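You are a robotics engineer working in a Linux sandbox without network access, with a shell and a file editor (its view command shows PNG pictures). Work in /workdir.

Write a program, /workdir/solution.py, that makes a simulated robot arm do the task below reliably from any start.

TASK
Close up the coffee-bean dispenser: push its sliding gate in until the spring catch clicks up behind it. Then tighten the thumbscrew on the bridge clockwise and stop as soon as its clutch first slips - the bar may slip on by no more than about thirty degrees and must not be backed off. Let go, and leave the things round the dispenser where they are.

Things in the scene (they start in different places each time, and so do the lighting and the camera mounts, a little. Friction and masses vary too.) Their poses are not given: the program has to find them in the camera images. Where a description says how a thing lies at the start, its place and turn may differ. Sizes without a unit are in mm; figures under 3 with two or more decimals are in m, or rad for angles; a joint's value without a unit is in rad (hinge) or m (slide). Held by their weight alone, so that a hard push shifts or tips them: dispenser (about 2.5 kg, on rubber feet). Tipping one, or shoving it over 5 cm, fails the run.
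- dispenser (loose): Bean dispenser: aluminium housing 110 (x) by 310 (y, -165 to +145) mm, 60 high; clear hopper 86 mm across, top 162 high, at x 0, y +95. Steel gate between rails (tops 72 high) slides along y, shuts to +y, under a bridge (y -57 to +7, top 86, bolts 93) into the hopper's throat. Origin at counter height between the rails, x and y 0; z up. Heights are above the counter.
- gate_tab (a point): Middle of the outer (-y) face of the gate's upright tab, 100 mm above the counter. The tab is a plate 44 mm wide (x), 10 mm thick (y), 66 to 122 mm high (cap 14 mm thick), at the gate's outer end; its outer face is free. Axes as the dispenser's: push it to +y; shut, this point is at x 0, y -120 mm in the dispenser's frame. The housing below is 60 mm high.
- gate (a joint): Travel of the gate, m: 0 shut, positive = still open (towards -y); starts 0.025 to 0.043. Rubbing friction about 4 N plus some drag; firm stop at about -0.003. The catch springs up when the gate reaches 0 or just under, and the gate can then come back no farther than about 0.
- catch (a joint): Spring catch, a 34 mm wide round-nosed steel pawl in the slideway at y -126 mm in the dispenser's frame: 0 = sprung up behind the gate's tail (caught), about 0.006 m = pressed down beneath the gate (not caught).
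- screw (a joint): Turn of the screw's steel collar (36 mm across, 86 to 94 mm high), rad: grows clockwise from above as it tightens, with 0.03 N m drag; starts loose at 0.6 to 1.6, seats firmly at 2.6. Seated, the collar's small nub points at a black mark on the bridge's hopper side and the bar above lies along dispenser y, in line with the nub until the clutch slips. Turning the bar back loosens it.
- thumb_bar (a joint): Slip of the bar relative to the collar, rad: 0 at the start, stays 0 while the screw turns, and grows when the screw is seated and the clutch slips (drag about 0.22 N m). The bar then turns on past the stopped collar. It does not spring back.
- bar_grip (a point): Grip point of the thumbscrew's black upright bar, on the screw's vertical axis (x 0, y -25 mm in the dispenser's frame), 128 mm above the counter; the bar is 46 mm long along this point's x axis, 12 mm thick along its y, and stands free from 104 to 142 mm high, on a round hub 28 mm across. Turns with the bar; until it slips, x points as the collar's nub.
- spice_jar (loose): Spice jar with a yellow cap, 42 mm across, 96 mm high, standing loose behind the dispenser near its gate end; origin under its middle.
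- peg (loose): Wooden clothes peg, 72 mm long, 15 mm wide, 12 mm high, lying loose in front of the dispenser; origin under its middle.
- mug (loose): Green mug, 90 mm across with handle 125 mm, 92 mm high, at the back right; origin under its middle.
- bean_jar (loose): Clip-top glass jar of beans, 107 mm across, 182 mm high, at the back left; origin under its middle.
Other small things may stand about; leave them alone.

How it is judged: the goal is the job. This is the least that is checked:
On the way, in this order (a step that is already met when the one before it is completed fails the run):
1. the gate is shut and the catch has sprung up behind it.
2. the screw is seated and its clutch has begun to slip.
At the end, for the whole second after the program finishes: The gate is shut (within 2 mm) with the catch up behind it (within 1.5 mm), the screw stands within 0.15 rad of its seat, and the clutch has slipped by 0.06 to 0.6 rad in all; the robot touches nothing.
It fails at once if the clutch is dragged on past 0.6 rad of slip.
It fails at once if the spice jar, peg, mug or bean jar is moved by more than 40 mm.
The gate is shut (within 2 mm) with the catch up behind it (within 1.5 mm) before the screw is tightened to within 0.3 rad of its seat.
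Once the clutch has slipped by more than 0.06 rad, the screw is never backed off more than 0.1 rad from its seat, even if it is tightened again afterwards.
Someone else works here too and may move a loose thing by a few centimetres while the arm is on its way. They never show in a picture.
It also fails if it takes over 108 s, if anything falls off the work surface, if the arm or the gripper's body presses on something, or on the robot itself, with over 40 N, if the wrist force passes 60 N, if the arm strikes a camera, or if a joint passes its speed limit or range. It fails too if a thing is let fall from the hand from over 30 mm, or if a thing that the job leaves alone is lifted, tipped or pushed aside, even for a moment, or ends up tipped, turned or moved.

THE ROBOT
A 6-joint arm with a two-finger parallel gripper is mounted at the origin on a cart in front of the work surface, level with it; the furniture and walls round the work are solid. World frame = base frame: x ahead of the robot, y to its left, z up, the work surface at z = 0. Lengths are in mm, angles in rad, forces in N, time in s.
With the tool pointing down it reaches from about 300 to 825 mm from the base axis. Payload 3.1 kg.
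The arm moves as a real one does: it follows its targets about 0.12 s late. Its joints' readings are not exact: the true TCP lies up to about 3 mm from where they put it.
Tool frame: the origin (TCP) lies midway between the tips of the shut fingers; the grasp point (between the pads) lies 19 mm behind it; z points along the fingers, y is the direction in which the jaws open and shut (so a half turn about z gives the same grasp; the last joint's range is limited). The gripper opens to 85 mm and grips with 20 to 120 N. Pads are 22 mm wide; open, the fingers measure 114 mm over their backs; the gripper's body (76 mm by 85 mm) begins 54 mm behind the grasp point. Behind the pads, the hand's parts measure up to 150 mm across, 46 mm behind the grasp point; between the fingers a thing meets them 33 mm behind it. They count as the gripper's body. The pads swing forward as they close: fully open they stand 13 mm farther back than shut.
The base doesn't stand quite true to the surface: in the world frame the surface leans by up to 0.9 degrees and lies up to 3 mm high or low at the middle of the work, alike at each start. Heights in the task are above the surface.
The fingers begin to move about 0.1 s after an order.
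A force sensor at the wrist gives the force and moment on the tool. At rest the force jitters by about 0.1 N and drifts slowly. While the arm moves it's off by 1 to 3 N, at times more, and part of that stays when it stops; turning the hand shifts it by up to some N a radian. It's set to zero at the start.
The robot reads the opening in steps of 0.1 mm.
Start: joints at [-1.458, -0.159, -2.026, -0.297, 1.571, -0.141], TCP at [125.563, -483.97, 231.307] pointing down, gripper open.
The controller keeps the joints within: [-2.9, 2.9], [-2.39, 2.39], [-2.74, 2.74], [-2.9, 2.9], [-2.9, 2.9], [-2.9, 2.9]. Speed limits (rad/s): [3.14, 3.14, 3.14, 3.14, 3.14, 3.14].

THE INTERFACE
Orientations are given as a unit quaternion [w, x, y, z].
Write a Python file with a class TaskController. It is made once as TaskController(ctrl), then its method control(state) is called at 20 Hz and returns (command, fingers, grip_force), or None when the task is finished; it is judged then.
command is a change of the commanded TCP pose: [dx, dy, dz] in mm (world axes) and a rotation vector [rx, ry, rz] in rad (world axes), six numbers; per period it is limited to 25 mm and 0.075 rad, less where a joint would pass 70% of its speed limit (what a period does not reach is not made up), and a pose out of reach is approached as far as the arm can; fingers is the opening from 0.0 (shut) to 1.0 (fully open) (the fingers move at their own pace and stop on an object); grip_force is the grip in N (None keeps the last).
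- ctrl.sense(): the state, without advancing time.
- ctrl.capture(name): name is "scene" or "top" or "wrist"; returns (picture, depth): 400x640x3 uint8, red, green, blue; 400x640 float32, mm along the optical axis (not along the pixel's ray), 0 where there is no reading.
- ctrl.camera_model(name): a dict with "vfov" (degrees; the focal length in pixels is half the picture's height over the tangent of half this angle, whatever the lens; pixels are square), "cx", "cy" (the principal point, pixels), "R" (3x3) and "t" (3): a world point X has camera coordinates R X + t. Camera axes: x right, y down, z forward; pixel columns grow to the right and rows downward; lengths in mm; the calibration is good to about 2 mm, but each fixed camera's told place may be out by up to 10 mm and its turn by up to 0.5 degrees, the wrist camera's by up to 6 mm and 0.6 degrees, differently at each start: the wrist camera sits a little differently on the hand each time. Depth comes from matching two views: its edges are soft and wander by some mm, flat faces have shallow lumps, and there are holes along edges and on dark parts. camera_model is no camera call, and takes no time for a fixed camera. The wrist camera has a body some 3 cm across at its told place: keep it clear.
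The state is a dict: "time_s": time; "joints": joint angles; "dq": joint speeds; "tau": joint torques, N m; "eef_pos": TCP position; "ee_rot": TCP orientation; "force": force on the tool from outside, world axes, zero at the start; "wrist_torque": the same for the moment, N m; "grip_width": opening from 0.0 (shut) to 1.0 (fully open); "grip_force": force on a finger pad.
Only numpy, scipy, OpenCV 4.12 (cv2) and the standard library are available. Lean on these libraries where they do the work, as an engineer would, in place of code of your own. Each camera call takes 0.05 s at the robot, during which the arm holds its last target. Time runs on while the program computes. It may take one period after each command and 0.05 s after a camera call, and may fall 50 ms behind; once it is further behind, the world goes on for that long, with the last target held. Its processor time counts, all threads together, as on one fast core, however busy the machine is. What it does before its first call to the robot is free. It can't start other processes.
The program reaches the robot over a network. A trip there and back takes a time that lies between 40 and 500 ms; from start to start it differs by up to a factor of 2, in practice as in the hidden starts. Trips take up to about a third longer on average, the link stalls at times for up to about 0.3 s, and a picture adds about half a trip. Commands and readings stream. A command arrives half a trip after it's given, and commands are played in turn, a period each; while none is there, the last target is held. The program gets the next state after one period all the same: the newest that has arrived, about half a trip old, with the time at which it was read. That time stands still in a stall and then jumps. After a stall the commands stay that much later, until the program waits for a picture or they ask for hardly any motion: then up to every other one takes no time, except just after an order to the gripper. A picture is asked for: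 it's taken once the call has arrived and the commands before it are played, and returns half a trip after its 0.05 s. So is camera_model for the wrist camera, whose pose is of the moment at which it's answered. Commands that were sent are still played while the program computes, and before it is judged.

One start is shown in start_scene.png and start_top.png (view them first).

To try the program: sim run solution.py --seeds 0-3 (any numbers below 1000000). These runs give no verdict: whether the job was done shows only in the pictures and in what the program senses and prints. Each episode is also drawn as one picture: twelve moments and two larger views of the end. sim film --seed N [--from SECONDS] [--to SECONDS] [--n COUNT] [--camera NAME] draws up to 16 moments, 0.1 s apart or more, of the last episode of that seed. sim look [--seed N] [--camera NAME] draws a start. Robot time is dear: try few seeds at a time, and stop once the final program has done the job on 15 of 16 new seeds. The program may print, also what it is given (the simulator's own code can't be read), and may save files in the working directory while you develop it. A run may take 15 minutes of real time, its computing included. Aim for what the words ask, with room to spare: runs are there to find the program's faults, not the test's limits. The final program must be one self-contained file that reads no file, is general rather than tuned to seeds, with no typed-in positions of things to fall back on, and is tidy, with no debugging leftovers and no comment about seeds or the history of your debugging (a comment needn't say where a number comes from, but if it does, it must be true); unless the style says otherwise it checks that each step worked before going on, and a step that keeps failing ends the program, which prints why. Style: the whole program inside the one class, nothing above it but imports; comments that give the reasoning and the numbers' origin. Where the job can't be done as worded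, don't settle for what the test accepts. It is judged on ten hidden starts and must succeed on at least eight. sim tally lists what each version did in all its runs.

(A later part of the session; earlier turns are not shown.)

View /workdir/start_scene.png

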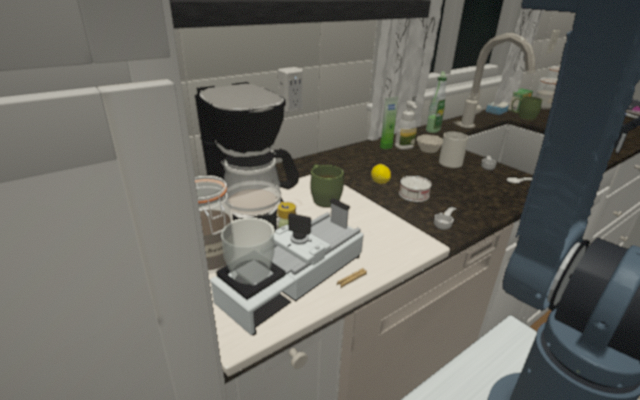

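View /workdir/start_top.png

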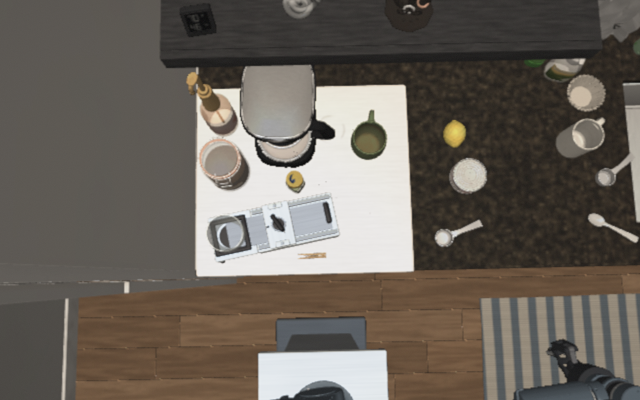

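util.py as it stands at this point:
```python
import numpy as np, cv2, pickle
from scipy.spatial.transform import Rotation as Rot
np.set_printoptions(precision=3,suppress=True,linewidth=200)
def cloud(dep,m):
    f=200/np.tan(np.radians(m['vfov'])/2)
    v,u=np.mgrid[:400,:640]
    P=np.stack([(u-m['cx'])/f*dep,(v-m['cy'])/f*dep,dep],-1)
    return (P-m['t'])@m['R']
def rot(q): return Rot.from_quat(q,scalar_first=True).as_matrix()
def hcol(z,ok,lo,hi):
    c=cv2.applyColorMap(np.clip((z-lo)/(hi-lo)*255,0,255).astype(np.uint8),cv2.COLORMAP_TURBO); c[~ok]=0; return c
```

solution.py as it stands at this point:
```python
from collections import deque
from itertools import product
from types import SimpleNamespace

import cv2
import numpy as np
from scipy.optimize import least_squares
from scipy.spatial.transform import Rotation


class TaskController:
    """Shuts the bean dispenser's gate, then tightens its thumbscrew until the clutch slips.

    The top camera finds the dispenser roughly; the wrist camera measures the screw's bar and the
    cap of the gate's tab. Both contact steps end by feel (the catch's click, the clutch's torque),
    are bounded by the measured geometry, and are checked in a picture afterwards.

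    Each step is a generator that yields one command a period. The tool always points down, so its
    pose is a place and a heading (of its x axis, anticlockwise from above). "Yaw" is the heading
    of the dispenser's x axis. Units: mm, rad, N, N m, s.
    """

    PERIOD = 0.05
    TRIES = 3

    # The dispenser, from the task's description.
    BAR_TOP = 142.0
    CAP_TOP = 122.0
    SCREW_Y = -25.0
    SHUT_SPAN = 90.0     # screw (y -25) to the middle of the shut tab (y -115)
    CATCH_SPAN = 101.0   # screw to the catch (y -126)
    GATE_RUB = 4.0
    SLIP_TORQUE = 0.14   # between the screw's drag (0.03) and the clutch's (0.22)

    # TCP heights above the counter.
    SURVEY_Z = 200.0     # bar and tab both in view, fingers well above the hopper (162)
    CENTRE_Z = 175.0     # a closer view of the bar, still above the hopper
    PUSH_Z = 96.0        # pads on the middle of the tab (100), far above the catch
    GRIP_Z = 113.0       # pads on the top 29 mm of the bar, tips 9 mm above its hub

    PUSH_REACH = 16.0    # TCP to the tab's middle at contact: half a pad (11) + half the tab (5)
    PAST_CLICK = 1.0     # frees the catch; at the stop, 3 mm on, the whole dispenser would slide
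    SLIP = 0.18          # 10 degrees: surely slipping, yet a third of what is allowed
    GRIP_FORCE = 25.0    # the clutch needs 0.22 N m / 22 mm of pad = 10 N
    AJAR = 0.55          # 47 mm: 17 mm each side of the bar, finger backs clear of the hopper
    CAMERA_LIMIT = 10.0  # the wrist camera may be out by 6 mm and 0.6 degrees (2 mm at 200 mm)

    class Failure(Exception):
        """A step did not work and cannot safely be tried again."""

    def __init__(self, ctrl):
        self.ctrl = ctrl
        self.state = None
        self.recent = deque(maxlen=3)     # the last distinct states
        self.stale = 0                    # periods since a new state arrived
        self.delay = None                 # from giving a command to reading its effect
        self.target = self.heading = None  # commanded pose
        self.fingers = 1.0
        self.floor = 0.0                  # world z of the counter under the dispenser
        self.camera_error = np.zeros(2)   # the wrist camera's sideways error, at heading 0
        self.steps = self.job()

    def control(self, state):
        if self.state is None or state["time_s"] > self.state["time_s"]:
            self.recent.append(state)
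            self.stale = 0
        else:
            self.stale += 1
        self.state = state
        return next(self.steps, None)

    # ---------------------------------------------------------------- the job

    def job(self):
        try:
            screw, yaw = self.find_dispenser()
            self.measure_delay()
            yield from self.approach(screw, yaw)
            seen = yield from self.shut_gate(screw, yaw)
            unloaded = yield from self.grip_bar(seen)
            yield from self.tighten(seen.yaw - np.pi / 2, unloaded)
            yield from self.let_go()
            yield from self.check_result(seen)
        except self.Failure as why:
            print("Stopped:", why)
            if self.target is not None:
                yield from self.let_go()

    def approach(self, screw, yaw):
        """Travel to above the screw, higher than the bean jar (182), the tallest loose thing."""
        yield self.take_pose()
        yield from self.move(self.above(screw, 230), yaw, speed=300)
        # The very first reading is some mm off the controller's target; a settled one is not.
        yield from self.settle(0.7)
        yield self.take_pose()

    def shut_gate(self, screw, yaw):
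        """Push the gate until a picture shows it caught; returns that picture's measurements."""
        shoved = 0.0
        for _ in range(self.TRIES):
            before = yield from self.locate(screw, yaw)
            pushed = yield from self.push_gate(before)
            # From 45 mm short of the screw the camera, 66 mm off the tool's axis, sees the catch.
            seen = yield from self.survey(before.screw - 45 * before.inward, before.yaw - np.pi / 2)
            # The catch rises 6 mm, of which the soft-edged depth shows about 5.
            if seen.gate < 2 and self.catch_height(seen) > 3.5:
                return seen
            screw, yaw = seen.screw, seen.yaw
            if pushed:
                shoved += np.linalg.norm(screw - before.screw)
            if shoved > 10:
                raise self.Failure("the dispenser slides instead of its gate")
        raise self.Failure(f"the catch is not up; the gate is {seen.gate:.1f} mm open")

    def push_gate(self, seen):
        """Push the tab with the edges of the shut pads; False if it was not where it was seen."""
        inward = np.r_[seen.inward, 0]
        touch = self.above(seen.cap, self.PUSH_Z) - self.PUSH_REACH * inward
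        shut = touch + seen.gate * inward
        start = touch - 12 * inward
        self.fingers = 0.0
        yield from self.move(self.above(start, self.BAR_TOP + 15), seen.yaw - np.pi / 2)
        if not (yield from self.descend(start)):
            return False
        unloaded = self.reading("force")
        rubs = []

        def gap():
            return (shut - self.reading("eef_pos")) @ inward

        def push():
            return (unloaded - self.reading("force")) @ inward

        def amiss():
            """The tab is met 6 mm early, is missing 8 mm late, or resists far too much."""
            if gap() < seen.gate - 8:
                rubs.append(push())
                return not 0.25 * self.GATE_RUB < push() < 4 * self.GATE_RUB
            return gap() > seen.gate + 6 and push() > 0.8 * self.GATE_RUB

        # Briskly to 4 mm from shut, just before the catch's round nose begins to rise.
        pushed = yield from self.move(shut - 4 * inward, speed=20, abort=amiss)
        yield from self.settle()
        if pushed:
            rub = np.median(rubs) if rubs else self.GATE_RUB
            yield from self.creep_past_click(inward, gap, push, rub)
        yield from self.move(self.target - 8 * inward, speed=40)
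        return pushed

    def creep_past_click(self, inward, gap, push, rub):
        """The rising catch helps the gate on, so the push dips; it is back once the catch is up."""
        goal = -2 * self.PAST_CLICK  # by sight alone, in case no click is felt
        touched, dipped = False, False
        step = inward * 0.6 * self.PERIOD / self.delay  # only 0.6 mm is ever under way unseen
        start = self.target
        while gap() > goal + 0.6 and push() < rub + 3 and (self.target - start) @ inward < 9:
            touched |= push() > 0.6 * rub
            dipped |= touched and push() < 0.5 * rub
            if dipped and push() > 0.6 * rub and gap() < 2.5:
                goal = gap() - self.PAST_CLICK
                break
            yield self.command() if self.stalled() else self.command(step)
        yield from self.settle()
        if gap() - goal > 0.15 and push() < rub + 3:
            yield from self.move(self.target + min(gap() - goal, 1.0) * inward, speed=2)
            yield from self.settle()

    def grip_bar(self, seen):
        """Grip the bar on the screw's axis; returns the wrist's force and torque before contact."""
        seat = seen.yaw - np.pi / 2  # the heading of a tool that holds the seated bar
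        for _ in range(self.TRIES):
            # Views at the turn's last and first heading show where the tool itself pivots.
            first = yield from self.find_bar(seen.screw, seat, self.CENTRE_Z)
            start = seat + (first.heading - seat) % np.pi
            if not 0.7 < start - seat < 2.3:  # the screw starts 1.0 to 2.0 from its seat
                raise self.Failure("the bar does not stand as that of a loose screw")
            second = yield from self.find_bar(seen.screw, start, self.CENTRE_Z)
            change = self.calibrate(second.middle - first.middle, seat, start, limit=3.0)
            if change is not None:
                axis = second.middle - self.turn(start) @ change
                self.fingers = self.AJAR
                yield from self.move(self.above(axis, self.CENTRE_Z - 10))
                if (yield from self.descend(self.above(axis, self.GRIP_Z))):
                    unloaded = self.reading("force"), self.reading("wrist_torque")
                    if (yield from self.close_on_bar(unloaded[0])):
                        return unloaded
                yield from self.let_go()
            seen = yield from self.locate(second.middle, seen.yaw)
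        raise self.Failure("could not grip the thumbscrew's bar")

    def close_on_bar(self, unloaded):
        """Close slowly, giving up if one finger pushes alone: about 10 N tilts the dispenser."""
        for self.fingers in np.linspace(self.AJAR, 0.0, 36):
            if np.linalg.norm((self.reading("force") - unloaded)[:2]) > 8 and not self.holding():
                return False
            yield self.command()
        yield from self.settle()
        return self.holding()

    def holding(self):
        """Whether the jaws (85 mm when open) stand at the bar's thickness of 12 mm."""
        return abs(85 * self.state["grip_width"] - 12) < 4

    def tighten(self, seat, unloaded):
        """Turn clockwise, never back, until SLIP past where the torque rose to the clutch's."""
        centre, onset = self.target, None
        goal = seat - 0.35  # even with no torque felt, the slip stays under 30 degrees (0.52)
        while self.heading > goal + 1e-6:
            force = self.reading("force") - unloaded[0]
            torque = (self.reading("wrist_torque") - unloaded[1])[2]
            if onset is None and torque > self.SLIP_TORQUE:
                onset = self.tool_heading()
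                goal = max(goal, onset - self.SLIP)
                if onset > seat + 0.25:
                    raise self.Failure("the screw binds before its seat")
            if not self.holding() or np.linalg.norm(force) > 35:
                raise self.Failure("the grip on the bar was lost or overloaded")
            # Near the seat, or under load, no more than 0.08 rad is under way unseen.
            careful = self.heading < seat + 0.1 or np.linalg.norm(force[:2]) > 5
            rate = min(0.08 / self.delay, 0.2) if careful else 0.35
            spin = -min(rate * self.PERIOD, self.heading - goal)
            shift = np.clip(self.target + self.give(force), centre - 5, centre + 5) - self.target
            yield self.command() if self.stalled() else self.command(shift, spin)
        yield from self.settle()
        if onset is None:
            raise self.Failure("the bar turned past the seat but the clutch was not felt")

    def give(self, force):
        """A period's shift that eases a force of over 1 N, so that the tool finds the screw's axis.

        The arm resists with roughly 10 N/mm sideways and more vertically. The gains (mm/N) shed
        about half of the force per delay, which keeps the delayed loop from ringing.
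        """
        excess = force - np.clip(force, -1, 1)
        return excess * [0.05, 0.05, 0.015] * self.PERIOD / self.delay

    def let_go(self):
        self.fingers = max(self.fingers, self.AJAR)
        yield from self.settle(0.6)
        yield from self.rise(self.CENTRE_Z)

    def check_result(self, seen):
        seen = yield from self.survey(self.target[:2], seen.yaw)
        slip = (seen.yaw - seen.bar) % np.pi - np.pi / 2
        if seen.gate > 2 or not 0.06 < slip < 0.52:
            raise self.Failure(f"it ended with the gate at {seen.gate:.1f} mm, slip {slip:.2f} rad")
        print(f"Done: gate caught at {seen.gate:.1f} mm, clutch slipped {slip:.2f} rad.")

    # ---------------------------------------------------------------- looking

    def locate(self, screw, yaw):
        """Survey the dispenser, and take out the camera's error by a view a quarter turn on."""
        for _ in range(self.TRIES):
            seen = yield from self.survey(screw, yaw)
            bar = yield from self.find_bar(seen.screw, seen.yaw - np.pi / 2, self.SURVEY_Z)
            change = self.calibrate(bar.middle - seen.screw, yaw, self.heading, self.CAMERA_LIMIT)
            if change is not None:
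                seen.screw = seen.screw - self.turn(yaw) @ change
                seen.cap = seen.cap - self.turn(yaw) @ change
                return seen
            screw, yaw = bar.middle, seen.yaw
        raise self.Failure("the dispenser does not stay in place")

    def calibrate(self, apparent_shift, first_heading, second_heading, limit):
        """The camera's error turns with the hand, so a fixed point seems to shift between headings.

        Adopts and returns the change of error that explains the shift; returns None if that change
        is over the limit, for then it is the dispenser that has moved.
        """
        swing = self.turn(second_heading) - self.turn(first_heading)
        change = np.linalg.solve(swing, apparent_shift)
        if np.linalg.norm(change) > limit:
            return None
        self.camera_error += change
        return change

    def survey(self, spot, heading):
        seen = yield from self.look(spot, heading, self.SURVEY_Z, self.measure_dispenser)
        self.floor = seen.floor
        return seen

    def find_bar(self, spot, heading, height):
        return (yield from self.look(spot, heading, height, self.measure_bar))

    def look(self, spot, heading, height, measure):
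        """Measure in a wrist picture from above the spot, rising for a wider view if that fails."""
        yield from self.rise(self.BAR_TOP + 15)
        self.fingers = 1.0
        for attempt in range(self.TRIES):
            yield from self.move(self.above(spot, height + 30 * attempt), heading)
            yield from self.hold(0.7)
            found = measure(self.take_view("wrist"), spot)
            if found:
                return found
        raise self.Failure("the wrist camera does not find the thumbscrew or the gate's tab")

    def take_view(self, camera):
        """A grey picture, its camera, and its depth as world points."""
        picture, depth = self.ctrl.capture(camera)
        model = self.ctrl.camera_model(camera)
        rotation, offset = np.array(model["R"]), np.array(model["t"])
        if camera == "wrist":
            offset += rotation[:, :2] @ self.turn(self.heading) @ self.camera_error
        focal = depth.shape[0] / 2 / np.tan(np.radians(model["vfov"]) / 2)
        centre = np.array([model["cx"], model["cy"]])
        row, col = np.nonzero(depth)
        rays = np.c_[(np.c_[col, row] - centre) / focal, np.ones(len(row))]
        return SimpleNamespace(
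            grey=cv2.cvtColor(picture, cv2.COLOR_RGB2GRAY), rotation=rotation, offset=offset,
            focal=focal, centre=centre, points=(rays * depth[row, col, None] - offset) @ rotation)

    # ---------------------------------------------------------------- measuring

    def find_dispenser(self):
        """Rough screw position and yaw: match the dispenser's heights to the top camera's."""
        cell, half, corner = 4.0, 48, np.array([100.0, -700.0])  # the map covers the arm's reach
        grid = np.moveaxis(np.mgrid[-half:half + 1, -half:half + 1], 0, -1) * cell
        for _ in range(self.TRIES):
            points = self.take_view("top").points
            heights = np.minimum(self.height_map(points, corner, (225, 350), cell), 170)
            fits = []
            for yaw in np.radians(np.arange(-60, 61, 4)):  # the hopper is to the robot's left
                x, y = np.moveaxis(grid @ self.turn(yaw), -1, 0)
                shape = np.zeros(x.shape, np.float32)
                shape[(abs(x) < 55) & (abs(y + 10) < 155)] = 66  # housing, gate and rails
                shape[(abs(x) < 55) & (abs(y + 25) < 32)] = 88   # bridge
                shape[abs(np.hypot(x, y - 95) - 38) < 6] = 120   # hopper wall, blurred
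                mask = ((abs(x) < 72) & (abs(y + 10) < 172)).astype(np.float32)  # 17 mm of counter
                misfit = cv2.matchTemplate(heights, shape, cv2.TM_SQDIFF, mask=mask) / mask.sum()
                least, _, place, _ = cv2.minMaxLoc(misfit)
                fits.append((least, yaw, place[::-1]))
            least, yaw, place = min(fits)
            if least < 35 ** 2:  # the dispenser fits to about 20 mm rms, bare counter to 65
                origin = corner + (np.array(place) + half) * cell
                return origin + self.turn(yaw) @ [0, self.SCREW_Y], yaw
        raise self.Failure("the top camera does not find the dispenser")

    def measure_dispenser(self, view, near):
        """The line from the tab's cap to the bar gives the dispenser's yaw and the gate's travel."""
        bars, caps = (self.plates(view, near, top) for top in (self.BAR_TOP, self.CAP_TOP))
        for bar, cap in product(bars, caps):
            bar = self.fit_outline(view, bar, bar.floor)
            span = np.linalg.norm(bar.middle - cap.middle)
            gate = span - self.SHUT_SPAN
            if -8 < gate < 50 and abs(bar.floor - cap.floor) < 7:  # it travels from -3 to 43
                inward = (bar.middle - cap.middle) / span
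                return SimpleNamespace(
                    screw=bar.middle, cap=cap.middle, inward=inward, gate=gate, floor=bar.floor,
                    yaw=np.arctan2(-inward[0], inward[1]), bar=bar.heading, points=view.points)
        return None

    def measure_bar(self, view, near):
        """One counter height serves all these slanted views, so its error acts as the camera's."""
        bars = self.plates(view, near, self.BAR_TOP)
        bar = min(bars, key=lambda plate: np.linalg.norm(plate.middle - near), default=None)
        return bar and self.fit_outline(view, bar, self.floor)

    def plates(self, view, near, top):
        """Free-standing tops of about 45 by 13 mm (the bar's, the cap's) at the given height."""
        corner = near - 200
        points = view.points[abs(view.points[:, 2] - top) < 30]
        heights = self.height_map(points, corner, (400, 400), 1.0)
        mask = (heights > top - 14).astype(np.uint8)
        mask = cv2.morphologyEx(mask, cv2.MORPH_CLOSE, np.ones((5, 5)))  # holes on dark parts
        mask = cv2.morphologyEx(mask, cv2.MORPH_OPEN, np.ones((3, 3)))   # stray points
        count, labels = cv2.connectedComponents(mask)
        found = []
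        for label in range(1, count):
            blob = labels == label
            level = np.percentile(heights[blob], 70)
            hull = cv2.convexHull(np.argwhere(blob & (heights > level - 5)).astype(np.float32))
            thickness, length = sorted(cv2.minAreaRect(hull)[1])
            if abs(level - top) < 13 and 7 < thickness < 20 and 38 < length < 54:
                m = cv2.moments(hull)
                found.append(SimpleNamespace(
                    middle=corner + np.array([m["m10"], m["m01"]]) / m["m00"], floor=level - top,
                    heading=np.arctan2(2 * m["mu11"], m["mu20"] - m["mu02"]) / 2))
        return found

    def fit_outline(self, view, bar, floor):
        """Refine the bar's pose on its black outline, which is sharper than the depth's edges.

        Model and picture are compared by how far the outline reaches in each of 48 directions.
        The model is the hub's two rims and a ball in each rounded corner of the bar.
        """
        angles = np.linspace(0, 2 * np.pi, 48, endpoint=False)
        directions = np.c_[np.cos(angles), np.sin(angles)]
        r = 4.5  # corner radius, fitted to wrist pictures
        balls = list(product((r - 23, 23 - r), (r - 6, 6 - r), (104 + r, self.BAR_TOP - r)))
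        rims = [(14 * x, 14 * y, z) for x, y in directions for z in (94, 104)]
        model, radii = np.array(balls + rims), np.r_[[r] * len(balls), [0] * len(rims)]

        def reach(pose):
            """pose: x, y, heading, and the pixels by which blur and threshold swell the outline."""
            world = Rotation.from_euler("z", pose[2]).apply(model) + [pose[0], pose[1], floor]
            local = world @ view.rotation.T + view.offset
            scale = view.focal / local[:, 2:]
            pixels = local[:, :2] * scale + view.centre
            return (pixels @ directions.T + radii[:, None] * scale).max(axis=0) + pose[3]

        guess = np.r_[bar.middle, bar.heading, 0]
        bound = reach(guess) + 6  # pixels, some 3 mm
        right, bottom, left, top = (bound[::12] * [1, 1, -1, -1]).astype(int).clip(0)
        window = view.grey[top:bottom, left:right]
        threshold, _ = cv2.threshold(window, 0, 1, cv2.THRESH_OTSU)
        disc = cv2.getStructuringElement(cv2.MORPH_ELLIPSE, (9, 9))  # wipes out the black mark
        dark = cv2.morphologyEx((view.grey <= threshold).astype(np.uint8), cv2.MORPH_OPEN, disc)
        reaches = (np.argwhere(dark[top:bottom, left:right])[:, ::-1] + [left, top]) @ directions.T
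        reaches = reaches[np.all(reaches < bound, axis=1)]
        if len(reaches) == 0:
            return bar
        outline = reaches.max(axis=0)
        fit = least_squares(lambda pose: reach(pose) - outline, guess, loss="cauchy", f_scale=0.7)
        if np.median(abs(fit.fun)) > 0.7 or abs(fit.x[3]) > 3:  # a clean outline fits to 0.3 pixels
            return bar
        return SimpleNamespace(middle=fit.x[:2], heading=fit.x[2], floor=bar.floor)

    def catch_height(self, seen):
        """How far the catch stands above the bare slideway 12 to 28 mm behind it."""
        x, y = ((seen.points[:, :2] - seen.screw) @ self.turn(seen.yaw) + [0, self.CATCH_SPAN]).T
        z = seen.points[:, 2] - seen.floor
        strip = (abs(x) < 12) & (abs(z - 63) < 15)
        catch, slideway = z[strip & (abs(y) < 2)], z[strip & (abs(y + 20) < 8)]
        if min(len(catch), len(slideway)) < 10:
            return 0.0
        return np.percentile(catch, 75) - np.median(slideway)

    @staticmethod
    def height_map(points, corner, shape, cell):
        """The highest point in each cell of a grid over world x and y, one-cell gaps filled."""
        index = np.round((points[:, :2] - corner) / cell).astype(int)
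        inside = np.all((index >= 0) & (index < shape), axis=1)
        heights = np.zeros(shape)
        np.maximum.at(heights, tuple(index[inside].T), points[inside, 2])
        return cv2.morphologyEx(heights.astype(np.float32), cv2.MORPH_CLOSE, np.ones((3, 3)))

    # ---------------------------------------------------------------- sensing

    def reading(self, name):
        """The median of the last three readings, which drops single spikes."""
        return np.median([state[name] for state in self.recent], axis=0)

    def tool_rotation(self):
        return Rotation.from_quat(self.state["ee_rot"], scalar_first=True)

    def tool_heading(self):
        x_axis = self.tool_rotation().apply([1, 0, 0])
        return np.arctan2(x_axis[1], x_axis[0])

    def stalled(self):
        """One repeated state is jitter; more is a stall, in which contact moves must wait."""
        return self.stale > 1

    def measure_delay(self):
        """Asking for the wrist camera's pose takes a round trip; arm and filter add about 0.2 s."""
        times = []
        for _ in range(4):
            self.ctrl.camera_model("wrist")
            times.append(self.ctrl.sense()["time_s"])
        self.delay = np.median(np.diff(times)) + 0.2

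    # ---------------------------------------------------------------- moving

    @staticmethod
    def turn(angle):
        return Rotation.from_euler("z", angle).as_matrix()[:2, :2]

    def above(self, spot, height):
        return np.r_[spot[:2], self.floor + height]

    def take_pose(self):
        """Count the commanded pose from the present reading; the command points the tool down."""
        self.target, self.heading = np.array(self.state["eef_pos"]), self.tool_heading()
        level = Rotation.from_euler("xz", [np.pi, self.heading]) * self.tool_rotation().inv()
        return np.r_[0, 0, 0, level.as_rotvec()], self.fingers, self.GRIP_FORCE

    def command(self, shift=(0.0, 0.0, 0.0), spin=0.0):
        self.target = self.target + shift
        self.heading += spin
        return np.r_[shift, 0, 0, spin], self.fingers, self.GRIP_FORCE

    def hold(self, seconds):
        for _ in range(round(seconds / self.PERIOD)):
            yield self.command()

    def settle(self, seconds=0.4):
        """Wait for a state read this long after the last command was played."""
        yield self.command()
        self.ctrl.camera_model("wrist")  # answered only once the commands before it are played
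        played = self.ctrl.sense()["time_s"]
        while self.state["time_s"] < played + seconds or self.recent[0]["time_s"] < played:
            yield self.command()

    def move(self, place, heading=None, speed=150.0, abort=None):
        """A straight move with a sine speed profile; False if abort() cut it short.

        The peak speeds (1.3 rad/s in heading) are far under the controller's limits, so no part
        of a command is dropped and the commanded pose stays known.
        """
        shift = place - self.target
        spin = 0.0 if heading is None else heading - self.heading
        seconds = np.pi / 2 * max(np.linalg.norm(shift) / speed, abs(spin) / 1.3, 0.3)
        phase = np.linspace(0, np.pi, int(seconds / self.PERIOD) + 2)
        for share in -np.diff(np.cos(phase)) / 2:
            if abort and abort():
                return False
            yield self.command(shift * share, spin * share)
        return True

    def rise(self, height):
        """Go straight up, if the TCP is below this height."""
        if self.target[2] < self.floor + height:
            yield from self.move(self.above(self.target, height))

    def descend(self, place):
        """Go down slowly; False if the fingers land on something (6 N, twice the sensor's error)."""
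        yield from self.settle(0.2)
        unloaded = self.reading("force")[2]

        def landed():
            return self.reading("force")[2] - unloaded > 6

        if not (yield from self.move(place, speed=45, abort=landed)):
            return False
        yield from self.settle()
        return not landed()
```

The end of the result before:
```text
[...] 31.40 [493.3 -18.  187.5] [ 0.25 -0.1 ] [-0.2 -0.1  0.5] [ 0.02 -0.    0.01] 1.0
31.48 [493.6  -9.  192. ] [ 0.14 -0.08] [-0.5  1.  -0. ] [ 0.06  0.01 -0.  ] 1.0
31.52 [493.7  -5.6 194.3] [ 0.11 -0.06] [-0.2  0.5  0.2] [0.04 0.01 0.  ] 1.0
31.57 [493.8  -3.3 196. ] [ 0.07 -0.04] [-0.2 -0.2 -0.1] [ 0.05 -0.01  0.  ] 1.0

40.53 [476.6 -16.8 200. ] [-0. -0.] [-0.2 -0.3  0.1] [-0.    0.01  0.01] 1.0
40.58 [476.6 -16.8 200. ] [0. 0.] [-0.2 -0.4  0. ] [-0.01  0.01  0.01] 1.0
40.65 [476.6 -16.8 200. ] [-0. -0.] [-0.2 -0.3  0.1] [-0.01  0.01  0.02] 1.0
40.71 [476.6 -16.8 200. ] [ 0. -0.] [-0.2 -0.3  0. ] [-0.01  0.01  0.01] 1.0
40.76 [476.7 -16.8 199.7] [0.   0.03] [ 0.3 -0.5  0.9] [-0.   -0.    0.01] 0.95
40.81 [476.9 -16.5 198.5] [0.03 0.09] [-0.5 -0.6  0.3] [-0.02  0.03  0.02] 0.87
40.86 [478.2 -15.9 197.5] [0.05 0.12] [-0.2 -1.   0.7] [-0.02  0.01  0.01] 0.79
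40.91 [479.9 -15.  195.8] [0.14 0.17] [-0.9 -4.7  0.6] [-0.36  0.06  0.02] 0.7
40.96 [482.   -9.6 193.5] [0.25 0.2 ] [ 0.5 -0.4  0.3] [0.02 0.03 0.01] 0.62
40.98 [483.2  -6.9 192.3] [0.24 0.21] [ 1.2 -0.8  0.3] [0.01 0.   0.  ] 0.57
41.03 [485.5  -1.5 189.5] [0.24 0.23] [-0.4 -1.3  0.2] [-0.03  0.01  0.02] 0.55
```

```bash
cd /workdir; sim run dev.py --seeds 6-9; cat > diff.py <<'E'
from util import *
import sys
o=[]
for fn in sys.argv[1:]:
    d=pickle.load(open(fn,'rb'));a,b=[p[1][0][60:290,170:500].mean(-1).astype(np.uint8) for p in (d['pics'][0],d['pics'][-1])]
    im=cv2.resize(np.dstack([b,b,a]),None,fx=1.4,fy=1.4);cv2.putText(im,fn[-10:-4],(5,15),0,.5,(0,255,255));o.append(im)
o+=[o[0]*0]*(-len(o)%4)
cv2.imwrite('pics/d.png',np.vstack([np.hstack(o[i:i+4]) for i in range(0,len(o),4)]))
E
python3 diff.py $(ls -t data/r_* | head -7)
```

View /workdir/pics/d.png

```text
seed 6: ran (58.72 s, 0.17 s of it while the program computed)
  peaks (forces smoothed over 0.04 s; joint_speed as a share of its limit): {'wrist_N': 7.08, 'joint_speed': 0.41}
  printed:
    [0.0] top [460.52 -16.76] -0.14
    [7.4] screw [463.76 -10.82] yaw -0.134 bar 0.107 gate 35.6 floor 4.2
    [10.8] calib [-1.39 -0.73]
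    [27.6] rub 4.8 dip [0.92 0.05] end [-0.43  3.95] max 5.0
    [30.3] screw [464.6  -10.31] yaw -0.133 bar 0.114 gate -0.3 floor 3.5
    [30.3] catch 5.8
    [36.1] calib [0.26 0.14]
    [51.4] turn maxF [2.73 1.83 6.18] gave [0.29 0.08 0.29] Mz pre 0.052 slip 0.229 onset-seat -0.012 slip 0.184
    [55.9] screw [464.93 -10.44] yaw -0.154 bar 1.249 gate -0.9 floor 4.1
    Done: gate caught at -0.9 mm, clutch slipped 0.17 rad.
    data/r_217299762.pkl delay 0.52
seed 7: ran (53.62 s, 0.15 s of it while the program computed)
  peaks (forces smoothed over 0.04 s; joint_speed as a share of its limit): {'wrist_N': 6.52, 'joint_speed': 0.41}
  printed:
    [0.0] top [479.45  32.51] -0.349
    [7.2] screw [482.58  37.76] yaw -0.314 bar -0.508 gate 28.3 floor 0.4
    [10.5] calib [-1.73  2.43]
    [25.5] rub 4.9 dip [1.04 0.06] end [-0.73  4.24] max 4.4
    [28.3] screw [482.84  35.13] yaw -0.318 bar -0.499 gate -0.5 floor 0.2
    [28.3] catch 5.8
    [33.2] calib [0.35 0.4 ]
    [46.6] turn maxF [2.49 4.27 4.02] gave [0.14 0.06 0.07] Mz pre 0.041 slip 0.216 onset-seat -0.007 slip 0.189
    [51.1] screw [483.1   34.68] yaw -0.317 bar 1.075 gate -1.5 floor 0.5
    Done: gate caught at -1.5 mm, clutch slipped 0.18 rad.
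    data/r_217292539.pkl delay 0.48
seed 8: ran (58.33 s, 0.14 s of it while the program computed)
  peaks (forces smoothed over 0.04 s; joint_speed as a share of its limit): {'wrist_N': 6.81, 'joint_speed': 0.41}
  printed:
    [0.0] top [449.2   63.55] 0.209
    [7.7] screw [448.48  74.36] yaw 0.213 bar 0.263 gate 41.0 floor -0.5
    [11.0] calib [-3.02  2.36]
    [27.9] rub 4.8 dip [0.77 0.09] end [-0.46  4.16] max 4.9
    [30.6] screw [451.54  73.11] yaw 0.217 bar 0.271 gate 0.1 floor -1.1
    [30.6] catch 5.7
    [36.3] calib [0.21 0.28]
    [51.0] turn maxF [1.41 1.8  2.55] gave [0.03 0.04 0.03] Mz pre 0.037 slip 0.220 onset-seat -0.007 slip 0.188
    [55.5] screw [451.88  72.59] yaw 0.214 bar -1.548 gate -0.7 floor -0.4
    Done: gate caught at -0.7 mm, clutch slipped 0.19 rad.
    data/r_217299264.pkl delay 0.52
seed 9: ran (52.31 s, 0.22 s of it while the program computed)
  peaks (forces smoothed over 0.04 s; joint_speed as a share of its limit): {'wrist_N': 7.7, 'joint_speed': 0.41}
  printed:
    [0.0] top [477.2  -12.45] 0.209
    [7.0] screw [470.78 -16.14] yaw 0.222 bar -0.348 gate 29.0 floor 1.0
    [10.3] calib [-0.28 -1.94]
    [23.9] rub 5.2 dip [1.05 0.01] end [-0.32  4.17] max 5.2
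    [26.7] screw [470.49 -14.5 ] yaw 0.221 bar -0.338 gate -0.4 floor 0.4
    [26.7] catch 5.7
    [31.3] calib [-0.17  0.5 ]
    [43.4] turn maxF [2.89 0.97 5.73] gave [0.39 0.   0.21] Mz pre 0.035 slip 0.209 onset-seat -0.008 slip 0.182
    [47.8] None
    [49.8] screw [471.34 -14.73] yaw 0.211 bar -1.521 gate -1.4 floor 1.3
    Done: gate caught at -1.4 mm, clutch slipped 0.16 rad.
    data/r_217292007.pkl delay 0.43
seed 6 drawn, picture: /workdir/pics/film_10_6.png
seed 7 drawn, picture: /workdir/pics/film_10_7.png
seed 8 drawn, picture: /workdir/pics/film_10_8.png
seed 9 drawn, picture: /workdir/pics/film_10_9.png
4 run
```

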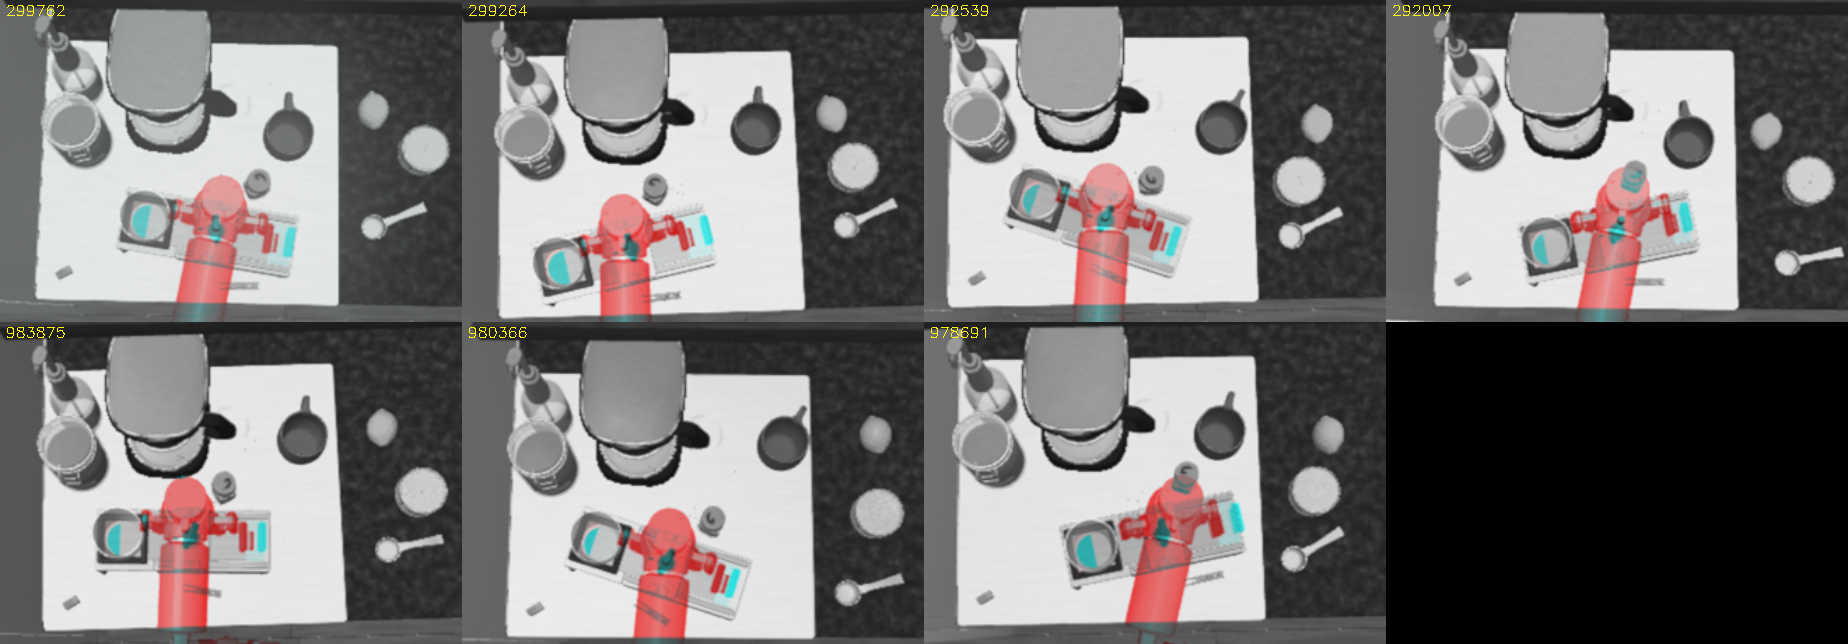

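```bash
cd /workdir; cat > an3.py <<'E'
from util import *
import glob,solution
T=solution.TaskController
class C:
    def capture(s,n): return s.p[1]
    def camera_model(s,n): return s.p[2]
mar=cv2.minAreaRect;rec=[]
def spy(h):
    r=mar(h);rec.append(sorted(r[1]));return r
cv2.minAreaRect=spy
S={142:[],122:[]}
for fn in sorted(glob.glob('data/r_*'))[1:]:
    d=pickle.load(open(fn,'rb'));c=C();t=T(c);t.heading=0;row=[]
    for p in d['pics']:
        if p[0]!='wrist': continue
        c.p=p;v=t.take_view('wrist');n=''
        for top in S:
            rec.clear();n+=str(len(t.plates(v,p[3]['eef_pos'][:2],top)));S[top]+=[r for r in rec if 30<r[1]<60 and r[0]<25]
            if '292007' in fn and p is d['pics'][-3]: print(top,np.array(rec))
        row.append(n)
    print(fn,row)
for k in S: print(k,np.percentile(S[k],[0,5,50,95,100],axis=0).T)
d=pickle.load(open('data/r_217292007.pkl','rb'));n,(im,dep),m,st=d['pics'][-3]
cv2.imwrite('pics/m.png',np.hstack([im[...,::-1],hcol(cloud(dep,m)[...,2],dep>0,0,170)]))
E
python3 an3.py
```

View /workdir/pics/m.png

```text
data/r_216978691.pkl ['11', '10', '12', '11', '11', '11']
data/r_216980366.pkl ['12', '11', '12', '11', '11', '11']
data/r_216983875.pkl ['21', '11', '12', '11', '12', '21']
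142 [[ 2.     5.   ]
 [85.755 91.389]
 [11.8   43.171]]
122 [[85.418 90.337]
 [ 0.     2.   ]
 [10.    14.   ]
 [12.36  43.209]
 [15.787 54.465]]
data/r_217292007.pkl ['11', '11', '12', '11', '11', '10', '11']
data/r_217292539.pkl ['11', '11', '12', '11', '11', '12']
data/r_217299264.pkl ['11', '10', '11', '21', '10', '11']
data/r_217299762.pkl ['11', '12', '11', '11', '10', '11']
142 [[ 4.305  5.864 12.187 19.587 25.   ]
 [31.744 34.497 44.099 52.931 59.868]]
122 [[ 4.557  8.154 13.3   18.068 23.962]
 [34.014 36.736 46.122 54.592 58.523]]
```

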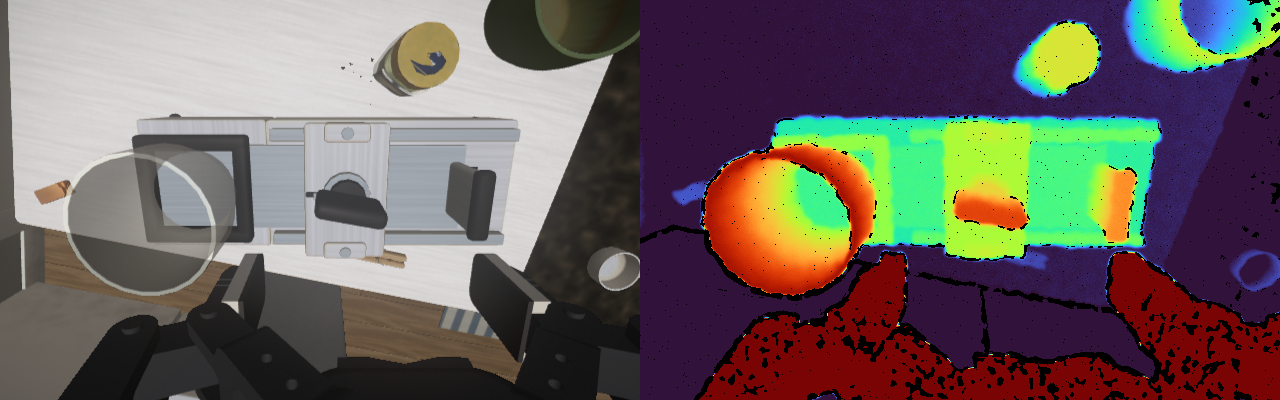

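```bash
cd /workdir; cat > an4.py <<'E'
from util import *
import glob,solution
T=solution.TaskController
class C:
    def capture(s,n): return s.p[1]
    def camera_model(s,n): return s.p[2]
G={142:[],122:[]}
for fn in sorted(glob.glob('data/r_*'))[1:]:
    d=pickle.load(open(fn,'rb'));c=C();t=T(c);t.heading=0;s=None
    for i,p in enumerate(d['pics']):
        if p[0]!='wrist': continue
        c.p=p;v=t.take_view('wrist');near=p[3]['eef_pos'][:2];s=s or t.measure_dispenser(v,near)
        for top in G:
            corner=near-200;H=t.height_map(v.points[abs(v.points[:,2]-top)<30],corner,(400,400),1.)
            mask=cv2.morphologyEx(cv2.morphologyEx((H>top-14).astype(np.uint8),cv2.MORPH_CLOSE,np.ones((5,5))),cv2.MORPH_OPEN,np.ones((3,3)))
            n,lab=cv2.connectedComponents(mask)
            for l in range(1,n):
                b=lab==l;lev=np.percentile(H[b],70)
                face=cv2.morphologyEx((b&(abs(H-lev)<5)).astype(np.uint8),cv2.MORPH_CLOSE,np.ones((5,5)))
                face=cv2.morphologyEx(face,cv2.MORPH_OPEN,cv2.getStructuringElement(cv2.MORPH_ELLIPSE,(7,7)))
                if not face.any(): continue
                h=cv2.convexHull(np.argwhere(face).astype(np.float32));th,ln=sorted(cv2.minAreaRect(h)[1])
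                if abs(lev-top)>13 or th>25: continue
                loc=(np.argwhere(face).mean(0)+corner-s.screw)@t.turn(s.yaw);r=[th,ln,face.sum()/cv2.contourArea(h),lev-top-s.floor]
                if (top==142 and np.hypot(*loc)<14) or (top==122 and abs(loc[0])<14 and loc[1]<-70):
                    if top==142 or i in(1,3,6): G[top].append(r)
                else: print('false',fn[-10:],i,top,loc,np.array(r))
for k in G: print(k,len(G[k]),'\n',np.percentile(G[k],[0,10,50,90,100],axis=0).T)
E
python3 an4.py
```

```text
false 978691.pkl 2 122 [-20.53  130.755] [  6.      9.      1.227 -10.36 ]
false 978691.pkl 4 142 [ 9.74  75.098] [13.445 52.166  0.527  2.919]
false 980366.pkl 2 122 [-10.09  122.678] [ 6.364  7.071  1.233 -3.059]
false 980366.pkl 3 142 [19.754 80.235] [ 7.    12.     1.159 -7.257]
false 980366.pkl 4 142 [ 1.301 79.795] [ 8.503 31.581  0.713  4.778]
false 983875.pkl 1 142 [100.063 192.566] [6.364 6.364 1.25  1.272]
false 983875.pkl 4 142 [ 0.95  81.776] [ 9.677 35.35   0.936  3.758]
false 292007.pkl 2 142 [193.668 -37.648] [ 5.    19.     1.206 11.209]
false 292007.pkl 3 122 [-1.394 75.908] [ 7.276 21.101  0.764 -4.858]
false 292007.pkl 4 142 [-0.063 76.872] [ 9.485 39.449  0.57   5.482]
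false 292007.pkl 4 142 [192.068 -44.558] [  4.     16.      1.307 -12.995]
false 292007.pkl 4 122 [191.35 -47.37] [ 4.    22.     1.279  6.098]
false 292007.pkl 5 142 [-32.08  137.252] [11.628 14.311  1.089 11.079]
false 292539.pkl 3 142 [124.224  85.543] [ 9.899 10.607  1.131  3.183]
false 292539.pkl 4 142 [-7.948 75.013] [ 7.353 21.14   0.944  0.745]
false 292539.pkl 4 122 [119.217 113.442] [ 5.657  5.657  1.269 12.349]
false 299264.pkl 2 142 [188.34  -58.153] [ 6.     9.     1.277 11.159]
false 299264.pkl 2 122 [ 32.931 135.329] [ 7.071  7.071  1.22  -9.27 ]
false 299264.pkl 4 142 [ 0.285 75.255] [ 8.83  32.008  1.054  4.243]
false 299264.pkl 4 142 [192.17   98.444] [5.657 5.657 1.269 7.867]
false 299762.pkl 3 122 [-12.213  77.55 ] [ 5.657  5.657  1.269 -1.606]
false 299762.pkl 4 142 [-8.852 76.871] [ 7.649 20.2    0.864  7.215]
false 299762.pkl 5 142 [  6.32  -70.303] [6.364 6.364 1.25  2.942]
false 299762.pkl 6 122 [124.574 216.269] [  3.     7.     1.5  -16.81]
142 43 
 [[10.199 11.208 11.964 12.917 13.987]
 [41.959 42.192 43.38  44.534 45.359]
 [ 0.929  0.963  0.987  1.013  1.043]
 [-1.164 -0.493  0.     0.315  0.546]]
122 21 
 [[12.    12.854 13.917 14.86  16.111]
 [45.993 46.    46.935 48.992 49.803]
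 [ 0.949  0.953  0.982  1.016  1.038]
 [ 0.71   0.772  1.55   2.015  2.2  ]]
```

```bash
cd /workdir; cat > edit.py <<'E'
s=open('solution.py').read()
def rep(a,b):
    global s
    assert s.count(a)==1,a
    s=s.replace(a,b)
def between(a,b,new):
    global s
    i=s.index(a);j=s.index(b,i);s=s[:i]+new+s[j:]
rep('''    PUSH_Z = 96.0 ''','''    CLEAR_Z = 160.0      # the fingers pass over bar and tab
    PUSH_Z = 96.0 ''')
rep("GRIP_Z = 113.0       # pads on the top 29 mm of the bar, tips 9 mm above its hub","GRIP_Z = 116.0       # tips 12 mm above the hub, twice the camera's error in height")
between("            # From 45 mm short","                return seen",'''            # From 45 mm short of the screw the camera, 66 mm off the tool's axis, sees the catch.
            seen = yield from self.survey(before.screw, before.yaw, before.yaw - np.pi / 2, short=45)
            if seen.gate < 2 and self.catch_height(seen) > 4.5:  # fully up, it stands 6 mm proud
''')
between("        start = touch - 12","        if not (yield from self.descend(start))",'''        start = touch - 16 * inward
        # Someone may have moved the dispenser, so look again just before going down beside the tab.
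        caps = yield from self.look(start, seen.yaw - np.pi / 2, self.CLEAR_Z,
                                    lambda view: self.plates(view, seen.cap, self.CAP_TOP))
        if np.linalg.norm(caps[0].middle - seen.cap) > 5:
            return False
        self.fingers = 0.0
''')
rep("self.above(axis, self.CENTRE_Z - 10)","self.above(axis, self.CENTRE_Z)")
rep("self.survey(self.target[:2], seen.yaw)","self.survey(self.target[:2], seen.yaw, seen.yaw)")
rep('''            seen = yield from self.survey(screw, yaw)
''','''            self.camera_error = np.zeros(2)
            seen = yield from self.survey(screw, yaw, yaw)
''')
between("    def survey(","    def take_view(",'''    def survey(self, screw, yaw, heading, short=0.0):
        """Measure the dispenser, expected at screw and yaw, from `short` mm towards its tab."""
        spot = screw - self.turn(yaw) @ [0, short]
        seen = yield from self.look(spot, heading, self.SURVEY_Z,
                                    lambda view: self.measure_dispenser(view, screw, yaw))
        self.floor = seen.floor
        return seen

    def find_bar(self, screw, heading, height):
        return (yield from self.look(screw, heading, height,
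                                     lambda view: self.measure_bar(view, screw)))

    def look(self, spot, heading, height, measure):
        """Measure in a wrist picture from above the spot, rising for a wider view if that fails."""
        yield from self.rise(self.CLEAR_Z)
        self.fingers = 1.0
        for attempt in range(self.TRIES):
            yield from self.move(self.above(spot, height + 30 * attempt), heading)
            yield from self.hold(0.7)
            found = measure(self.take_view("wrist"))
            if found:
                return found
        raise self.Failure("the wrist camera does not find the thumbscrew or the gate's tab")

''')
between("    def measure_dispenser(","    def fit_outline(",'''    def measure_dispenser(self, view, screw, yaw):
        """The line from the tab's cap to the bar gives the dispenser's yaw and the gate's travel."""
        half_open = screw - self.turn(yaw) @ [0, self.SHUT_SPAN + 20]
        bars = self.plates(view, screw, self.BAR_TOP)
        caps = self.plates(view, half_open, self.CAP_TOP, within=90)
        for bar, cap in product(bars, caps):
            bar = self.fit_outline(view, bar, bar.floor)
            span = np.linalg.norm(bar.middle - cap.middle)
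            gate = span - self.SHUT_SPAN
            if -8 < gate < 50 and abs(bar.floor - cap.floor) < 7:  # it travels from -3 to 43
                inward = (bar.middle - cap.middle) / span
                return SimpleNamespace(
                    screw=bar.middle, cap=cap.middle, inward=inward, gate=gate, floor=bar.floor,
                    yaw=np.arctan2(-inward[0], inward[1]), bar=bar.heading, points=view.points)
        return None

    def measure_bar(self, view, screw):
        """One counter height serves all these slanted views, so its error acts as the camera's."""
        bars = self.plates(view, screw, self.BAR_TOP)
        return self.fit_outline(view, bars[0], self.floor) if bars else None

    def plates(self, view, near, top, within=65):
        """Flat tops of about 45 by 13 mm (the bar's, the cap's) at this height, nearest first.

        Pieces of the hopper's wall can have that size too, but are curved and 77 mm or more from
        the screw. Heights may be out by 13 mm: camera 6, arm 3, the counter and its lean 4.
        """
        corner = near - 130
        points = view.points[abs(view.points[:, 2] - top) < 30]
        heights = self.height_map(points, corner, (260, 260), 1.0)
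        count, labels = cv2.connectedComponents(self.cleaned(heights > top - 16, 3))
        found = []
        for label in range(1, count):
            blob = labels == label
            level = np.percentile(heights[blob], 70)
            face = np.argwhere(self.cleaned(blob & (abs(heights - level) < 5), 7))
            if abs(level - top) > 13 or len(face) < 250:
                continue
            hull = cv2.convexHull(face.astype(np.float32))
            thickness, length = sorted(cv2.minAreaRect(hull)[1])
            m = cv2.moments(hull)
            middle = corner + np.array([m["m10"], m["m01"]]) / m["m00"]
            shaped = 8 < thickness < 20 and 37 < length < 55 and len(face) > 0.8 * m["m00"]
            if shaped and np.linalg.norm(middle - near) < within:
                heading = np.arctan2(2 * m["mu11"], m["mu20"] - m["mu02"]) / 2
                found.append(SimpleNamespace(middle=middle, heading=heading, floor=level - top))
        return sorted(found, key=lambda plate: np.linalg.norm(plate.middle - near))

    @staticmethod
    def cleaned(mask, width):
        """Fill the holes that dark parts leave in the depth; drop what is narrower than width."""
        filled = cv2.morphologyEx(mask.astype(np.uint8), cv2.MORPH_CLOSE, np.ones((5, 5)))
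        disc = cv2.getStructuringElement(cv2.MORPH_ELLIPSE, (width, width))
        return cv2.morphologyEx(filled, cv2.MORPH_OPEN, disc)

''')
rep('''        The arm resists with roughly 10 N/mm sideways and more vertically. The gains (mm/N) shed
        about half of the force per delay,''','''        The arm resists with some 5 to 10 N/mm sideways and more vertically. The gains (mm/N) shed
        up to half of the force per delay,''')
rep("higher than the bean jar (182), the tallest loose thing.","high enough to pass over even the bean jar (182).")
open('solution.py','w').write(s)
E
python3 edit.py
cat > an5.py <<'E'
from util import *
import glob,solution
T=solution.TaskController
class C:
    def capture(s,n): return s.p[1]
    def camera_model(s,n): return s.p[2]
for fn in sorted(glob.glob('data/r_*'))[1:]:
    d=pickle.load(open(fn,'rb'));c=C();t=T(c);t.heading=0;c.p=d['pics'][0];sc,yaw=t.find_dispenser();row=[]
    for p in d['pics'][1:-1]:
        c.p=p;v=t.take_view('wrist');s=t.measure_dispenser(v,sc,yaw);row.append((len(t.plates(v,sc,142)),s and round(float(s.gate),1)))
    print(row)
E
python3 an5.py
# injected faults: pictures number lo..hi show the dispenser displaced, as if it was moved after them
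mk(){ cat solution.py wrap.txt | sed "s|        if s.pend is not None: s.pics|        if s.pend is not None: m=dict(m,t=m['t']-m['R']@np.array($2.get(len(s.pics),[0,0,0])))\n&|" > $1; }
mk inj_a.py "{0:[-25,-25,0],1:[-25,-25,0]}"
mk inj_b.py "{0:[0,30,0],1:[0,30,0],2:[0,30,0]}"
mk inj_c.py "{0:[0,-25,0],1:[0,-25,0],2:[0,-25,0],3:[0,-25,0]}"
mk inj_d.py "{4:[-20,-15,0],5:[-20,-15,0]}"
i=10; for k in a b c d; do sim run inj_$k.py --seeds $i-$i; i=$((i+1)); done
```

```text
[(1, 38.1), (1, None), (1, 0.6), (1, -0.6), (1, -1.1), (1, -1.1)]
[(1, 24.4), (1, 25.0), (1, 0.6), (1, -0.2), (1, -1.1), (1, -0.5)]
[(1, 30.3), (1, 30.7), (1, -0.2), (1, -0.6), (1, -1.6), (1, -1.7)]
[(1, 28.7), (1, 29.5), (1, -0.1), (1, -0.9), (1, -1.4), (1, -1.4), (1, -1.5)]
[(1, 27.9), (1, 27.3), (1, -0.5), (1, -1.3), (1, -1.7), (1, -1.6)]
[(1, 40.9), (1, None), (1, 0.4), (1, -0.7), (1, -1.1), (1, -1.0)]
[(1, 35.3), (1, 33.1), (1, -0.1), (1, -1.4), (1, None), (1, -1.5)]
seed 10: ran (70.87 s, 0.17 s of it while the program computed)
  peaks (forces smoothed over 0.04 s; joint_speed as a share of its limit): {'wrist_N': 6.47, 'joint_speed': 0.41}
  printed:
    [0.0] top [454.8  -52.45] -0.209
    [7.7] screw [452.31 -49.46] yaw -0.222 bar -0.099 gate 27.7 floor -3.1
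    [11.4] calib None
    [15.0] screw [478.01 -24.58] yaw -0.233 bar -0.105 gate 27.7 floor -3.3
    [18.7] calib [-4.02  4.95]
    [38.2] rub 5.2 dip [1.54 0.08] end [-0.58  4.15] max 5.1
    [41.0] screw [480.6  -29.78] yaw -0.214 bar -0.096 gate -0.5 floor -3.9
    [41.0] catch 5.6
    [47.2] calib [-0.06  0.18]
    [63.1] turn maxF [2.41 3.18 5.78] gave [0.17 0.18 0.16] Mz pre 0.041 slip 0.205 onset-seat -0.021 slip 0.186
    [67.7] screw [480.72 -30.53] yaw -0.219 bar 1.168 gate -2.1 floor -3.5
    Done: gate caught at -2.1 mm, clutch slipped 0.18 rad.
    data/r_217880319.pkl delay 0.62
seed 10 drawn, picture: /workdir/pics/film_11_10.png
1 run
seed 11: ran (69.33 s, 0.23 s of it while the program computed)
  peaks (forces smoothed over 0.04 s; joint_speed as a share of its limit): {'wrist_N': 10.23, 'joint_speed': 0.41}
  printed:
    [0.0] top [486.26 -60.94] -0.07
    [7.0] screw [496.28 -56.61] yaw -0.046 bar -0.174 gate 42.8 floor -3.5
    [10.3] calib [-6.41 -1.39]
    [16.4] screw [502.11 -86.94] yaw -0.042 bar -0.159 gate 43.3 floor -3.6
    [19.8] screw [495.21 -86.86] yaw -0.040 bar -0.189 gate 43.0 floor -4.7
    [23.2] calib [-7.   -1.25]
    [40.4] rub 4.9 dip [0.37 0.11] end [-0.7   4.08] max 5.1
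    [43.2] screw [501.47 -85.73] yaw -0.047 bar -0.174 gate 0.5 floor -4.6
    [43.2] catch 5.5
    [48.3] calib [ 0.11 -0.5 ]
    [62.1] turn maxF [7.58 1.02 7.42] gave [-0.38  0.    0.19] Mz pre 0.038 slip 0.218 onset-seat -0.002 slip 0.183
    [66.7] screw [502.7  -85.48] yaw -0.044 bar 1.346 gate -0.1 floor -4.1
    Done: gate caught at -0.1 mm, clutch slipped 0.18 rad.
    data/r_218039965.pkl delay 0.46
seed 11 drawn, picture: /workdir/pics/film_12_11.png
1 run
seed 12: ran (80.67 s, 0.22 s of it while the program computed)
  peaks (forces smoothed over 0.04 s; joint_speed as a share of its limit): {'wrist_N': 7.24, 'joint_speed': 0.41}
  printed:
    [0.0] top [483.45   0.51] -0.349
    [7.8] screw [487.94  -0.91] yaw -0.324 bar -0.827 gate 36.2 floor 2.1
    [11.3] calib [0.97 1.89]
    [25.7] screw [486.81  23.42] yaw -0.328 bar -0.825 gate 38.1 floor 1.2
    [29.1] screw [488.08  24.3 ] yaw -0.318 bar -0.827 gate 36.3 floor 2.1
    [32.8] calib [0.93 1.52]
    [51.3] rub 5.2 dip [1.24 0.29] end [-0.24  4.01] max 5.2
    [54.2] screw [487.07  23.68] yaw -0.329 bar -0.830 gate -0.2 floor 1.7
    [54.2] catch 5.7
    [59.4] calib [-0.22  0.74]
    [73.1] turn maxF [3.65 2.88 5.63] gave [0.65 0.34 0.25] Mz pre 0.039 slip 0.208 onset-seat -0.005 slip 0.182
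    [77.6] screw [486.64  22.27] yaw -0.326 bar 1.064 gate -1.1 floor 2.0
    Done: gate caught at -1.1 mm, clutch slipped 0.18 rad.
    data/r_218225569.pkl delay 0.54
seed 12 drawn, picture: /workdir/pics/film_13_12.png
1 run
seed 13: ran (64.25 s, 0.18 s of it while the program computed)
  peaks (forces smoothed over 0.04 s; joint_speed as a share of its limit): {'wrist_N': 9.72, 'joint_speed': 0.41}
  printed:
    [0.0] top [498.8   43.55] -0.209
    [7.4] screw [491.54  37.07] yaw -0.166 bar -0.718 gate 28.9 floor 0.9
    [10.6] calib [-0.79 -2.66]
    [27.5] rub 5.0 dip [ 1.26 -0.01] end [-0.72  3.92] max 4.8
    [30.2] screw [472.75  24.76] yaw -0.172 bar -0.721 gate -0.6 floor 0.3
    [30.2] catch 5.7
    [34.8] calib None
    [36.9] screw [491.88  37.24] yaw -0.169 bar -0.727 gate -1.2 floor 1.4
    [40.2] calib [-0.61 -2.54]
    [44.8] calib [-0.34 -0.11]
    [57.3] turn maxF [4.33 1.04 8.99] gave [-1.1  -0.    0.51] Mz pre 0.040 slip 0.221 onset-seat -0.003 slip 0.185
    [61.7] screw [493.1  39.3] yaw -0.158 bar 1.220 gate -1.3 floor 1.1
    Done: gate caught at -1.3 mm, clutch slipped 0.19 rad.
    data/r_218374467.pkl delay 0.48
seed 13 drawn, picture: /workdir/pics/film_14_13.png
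1 run
```

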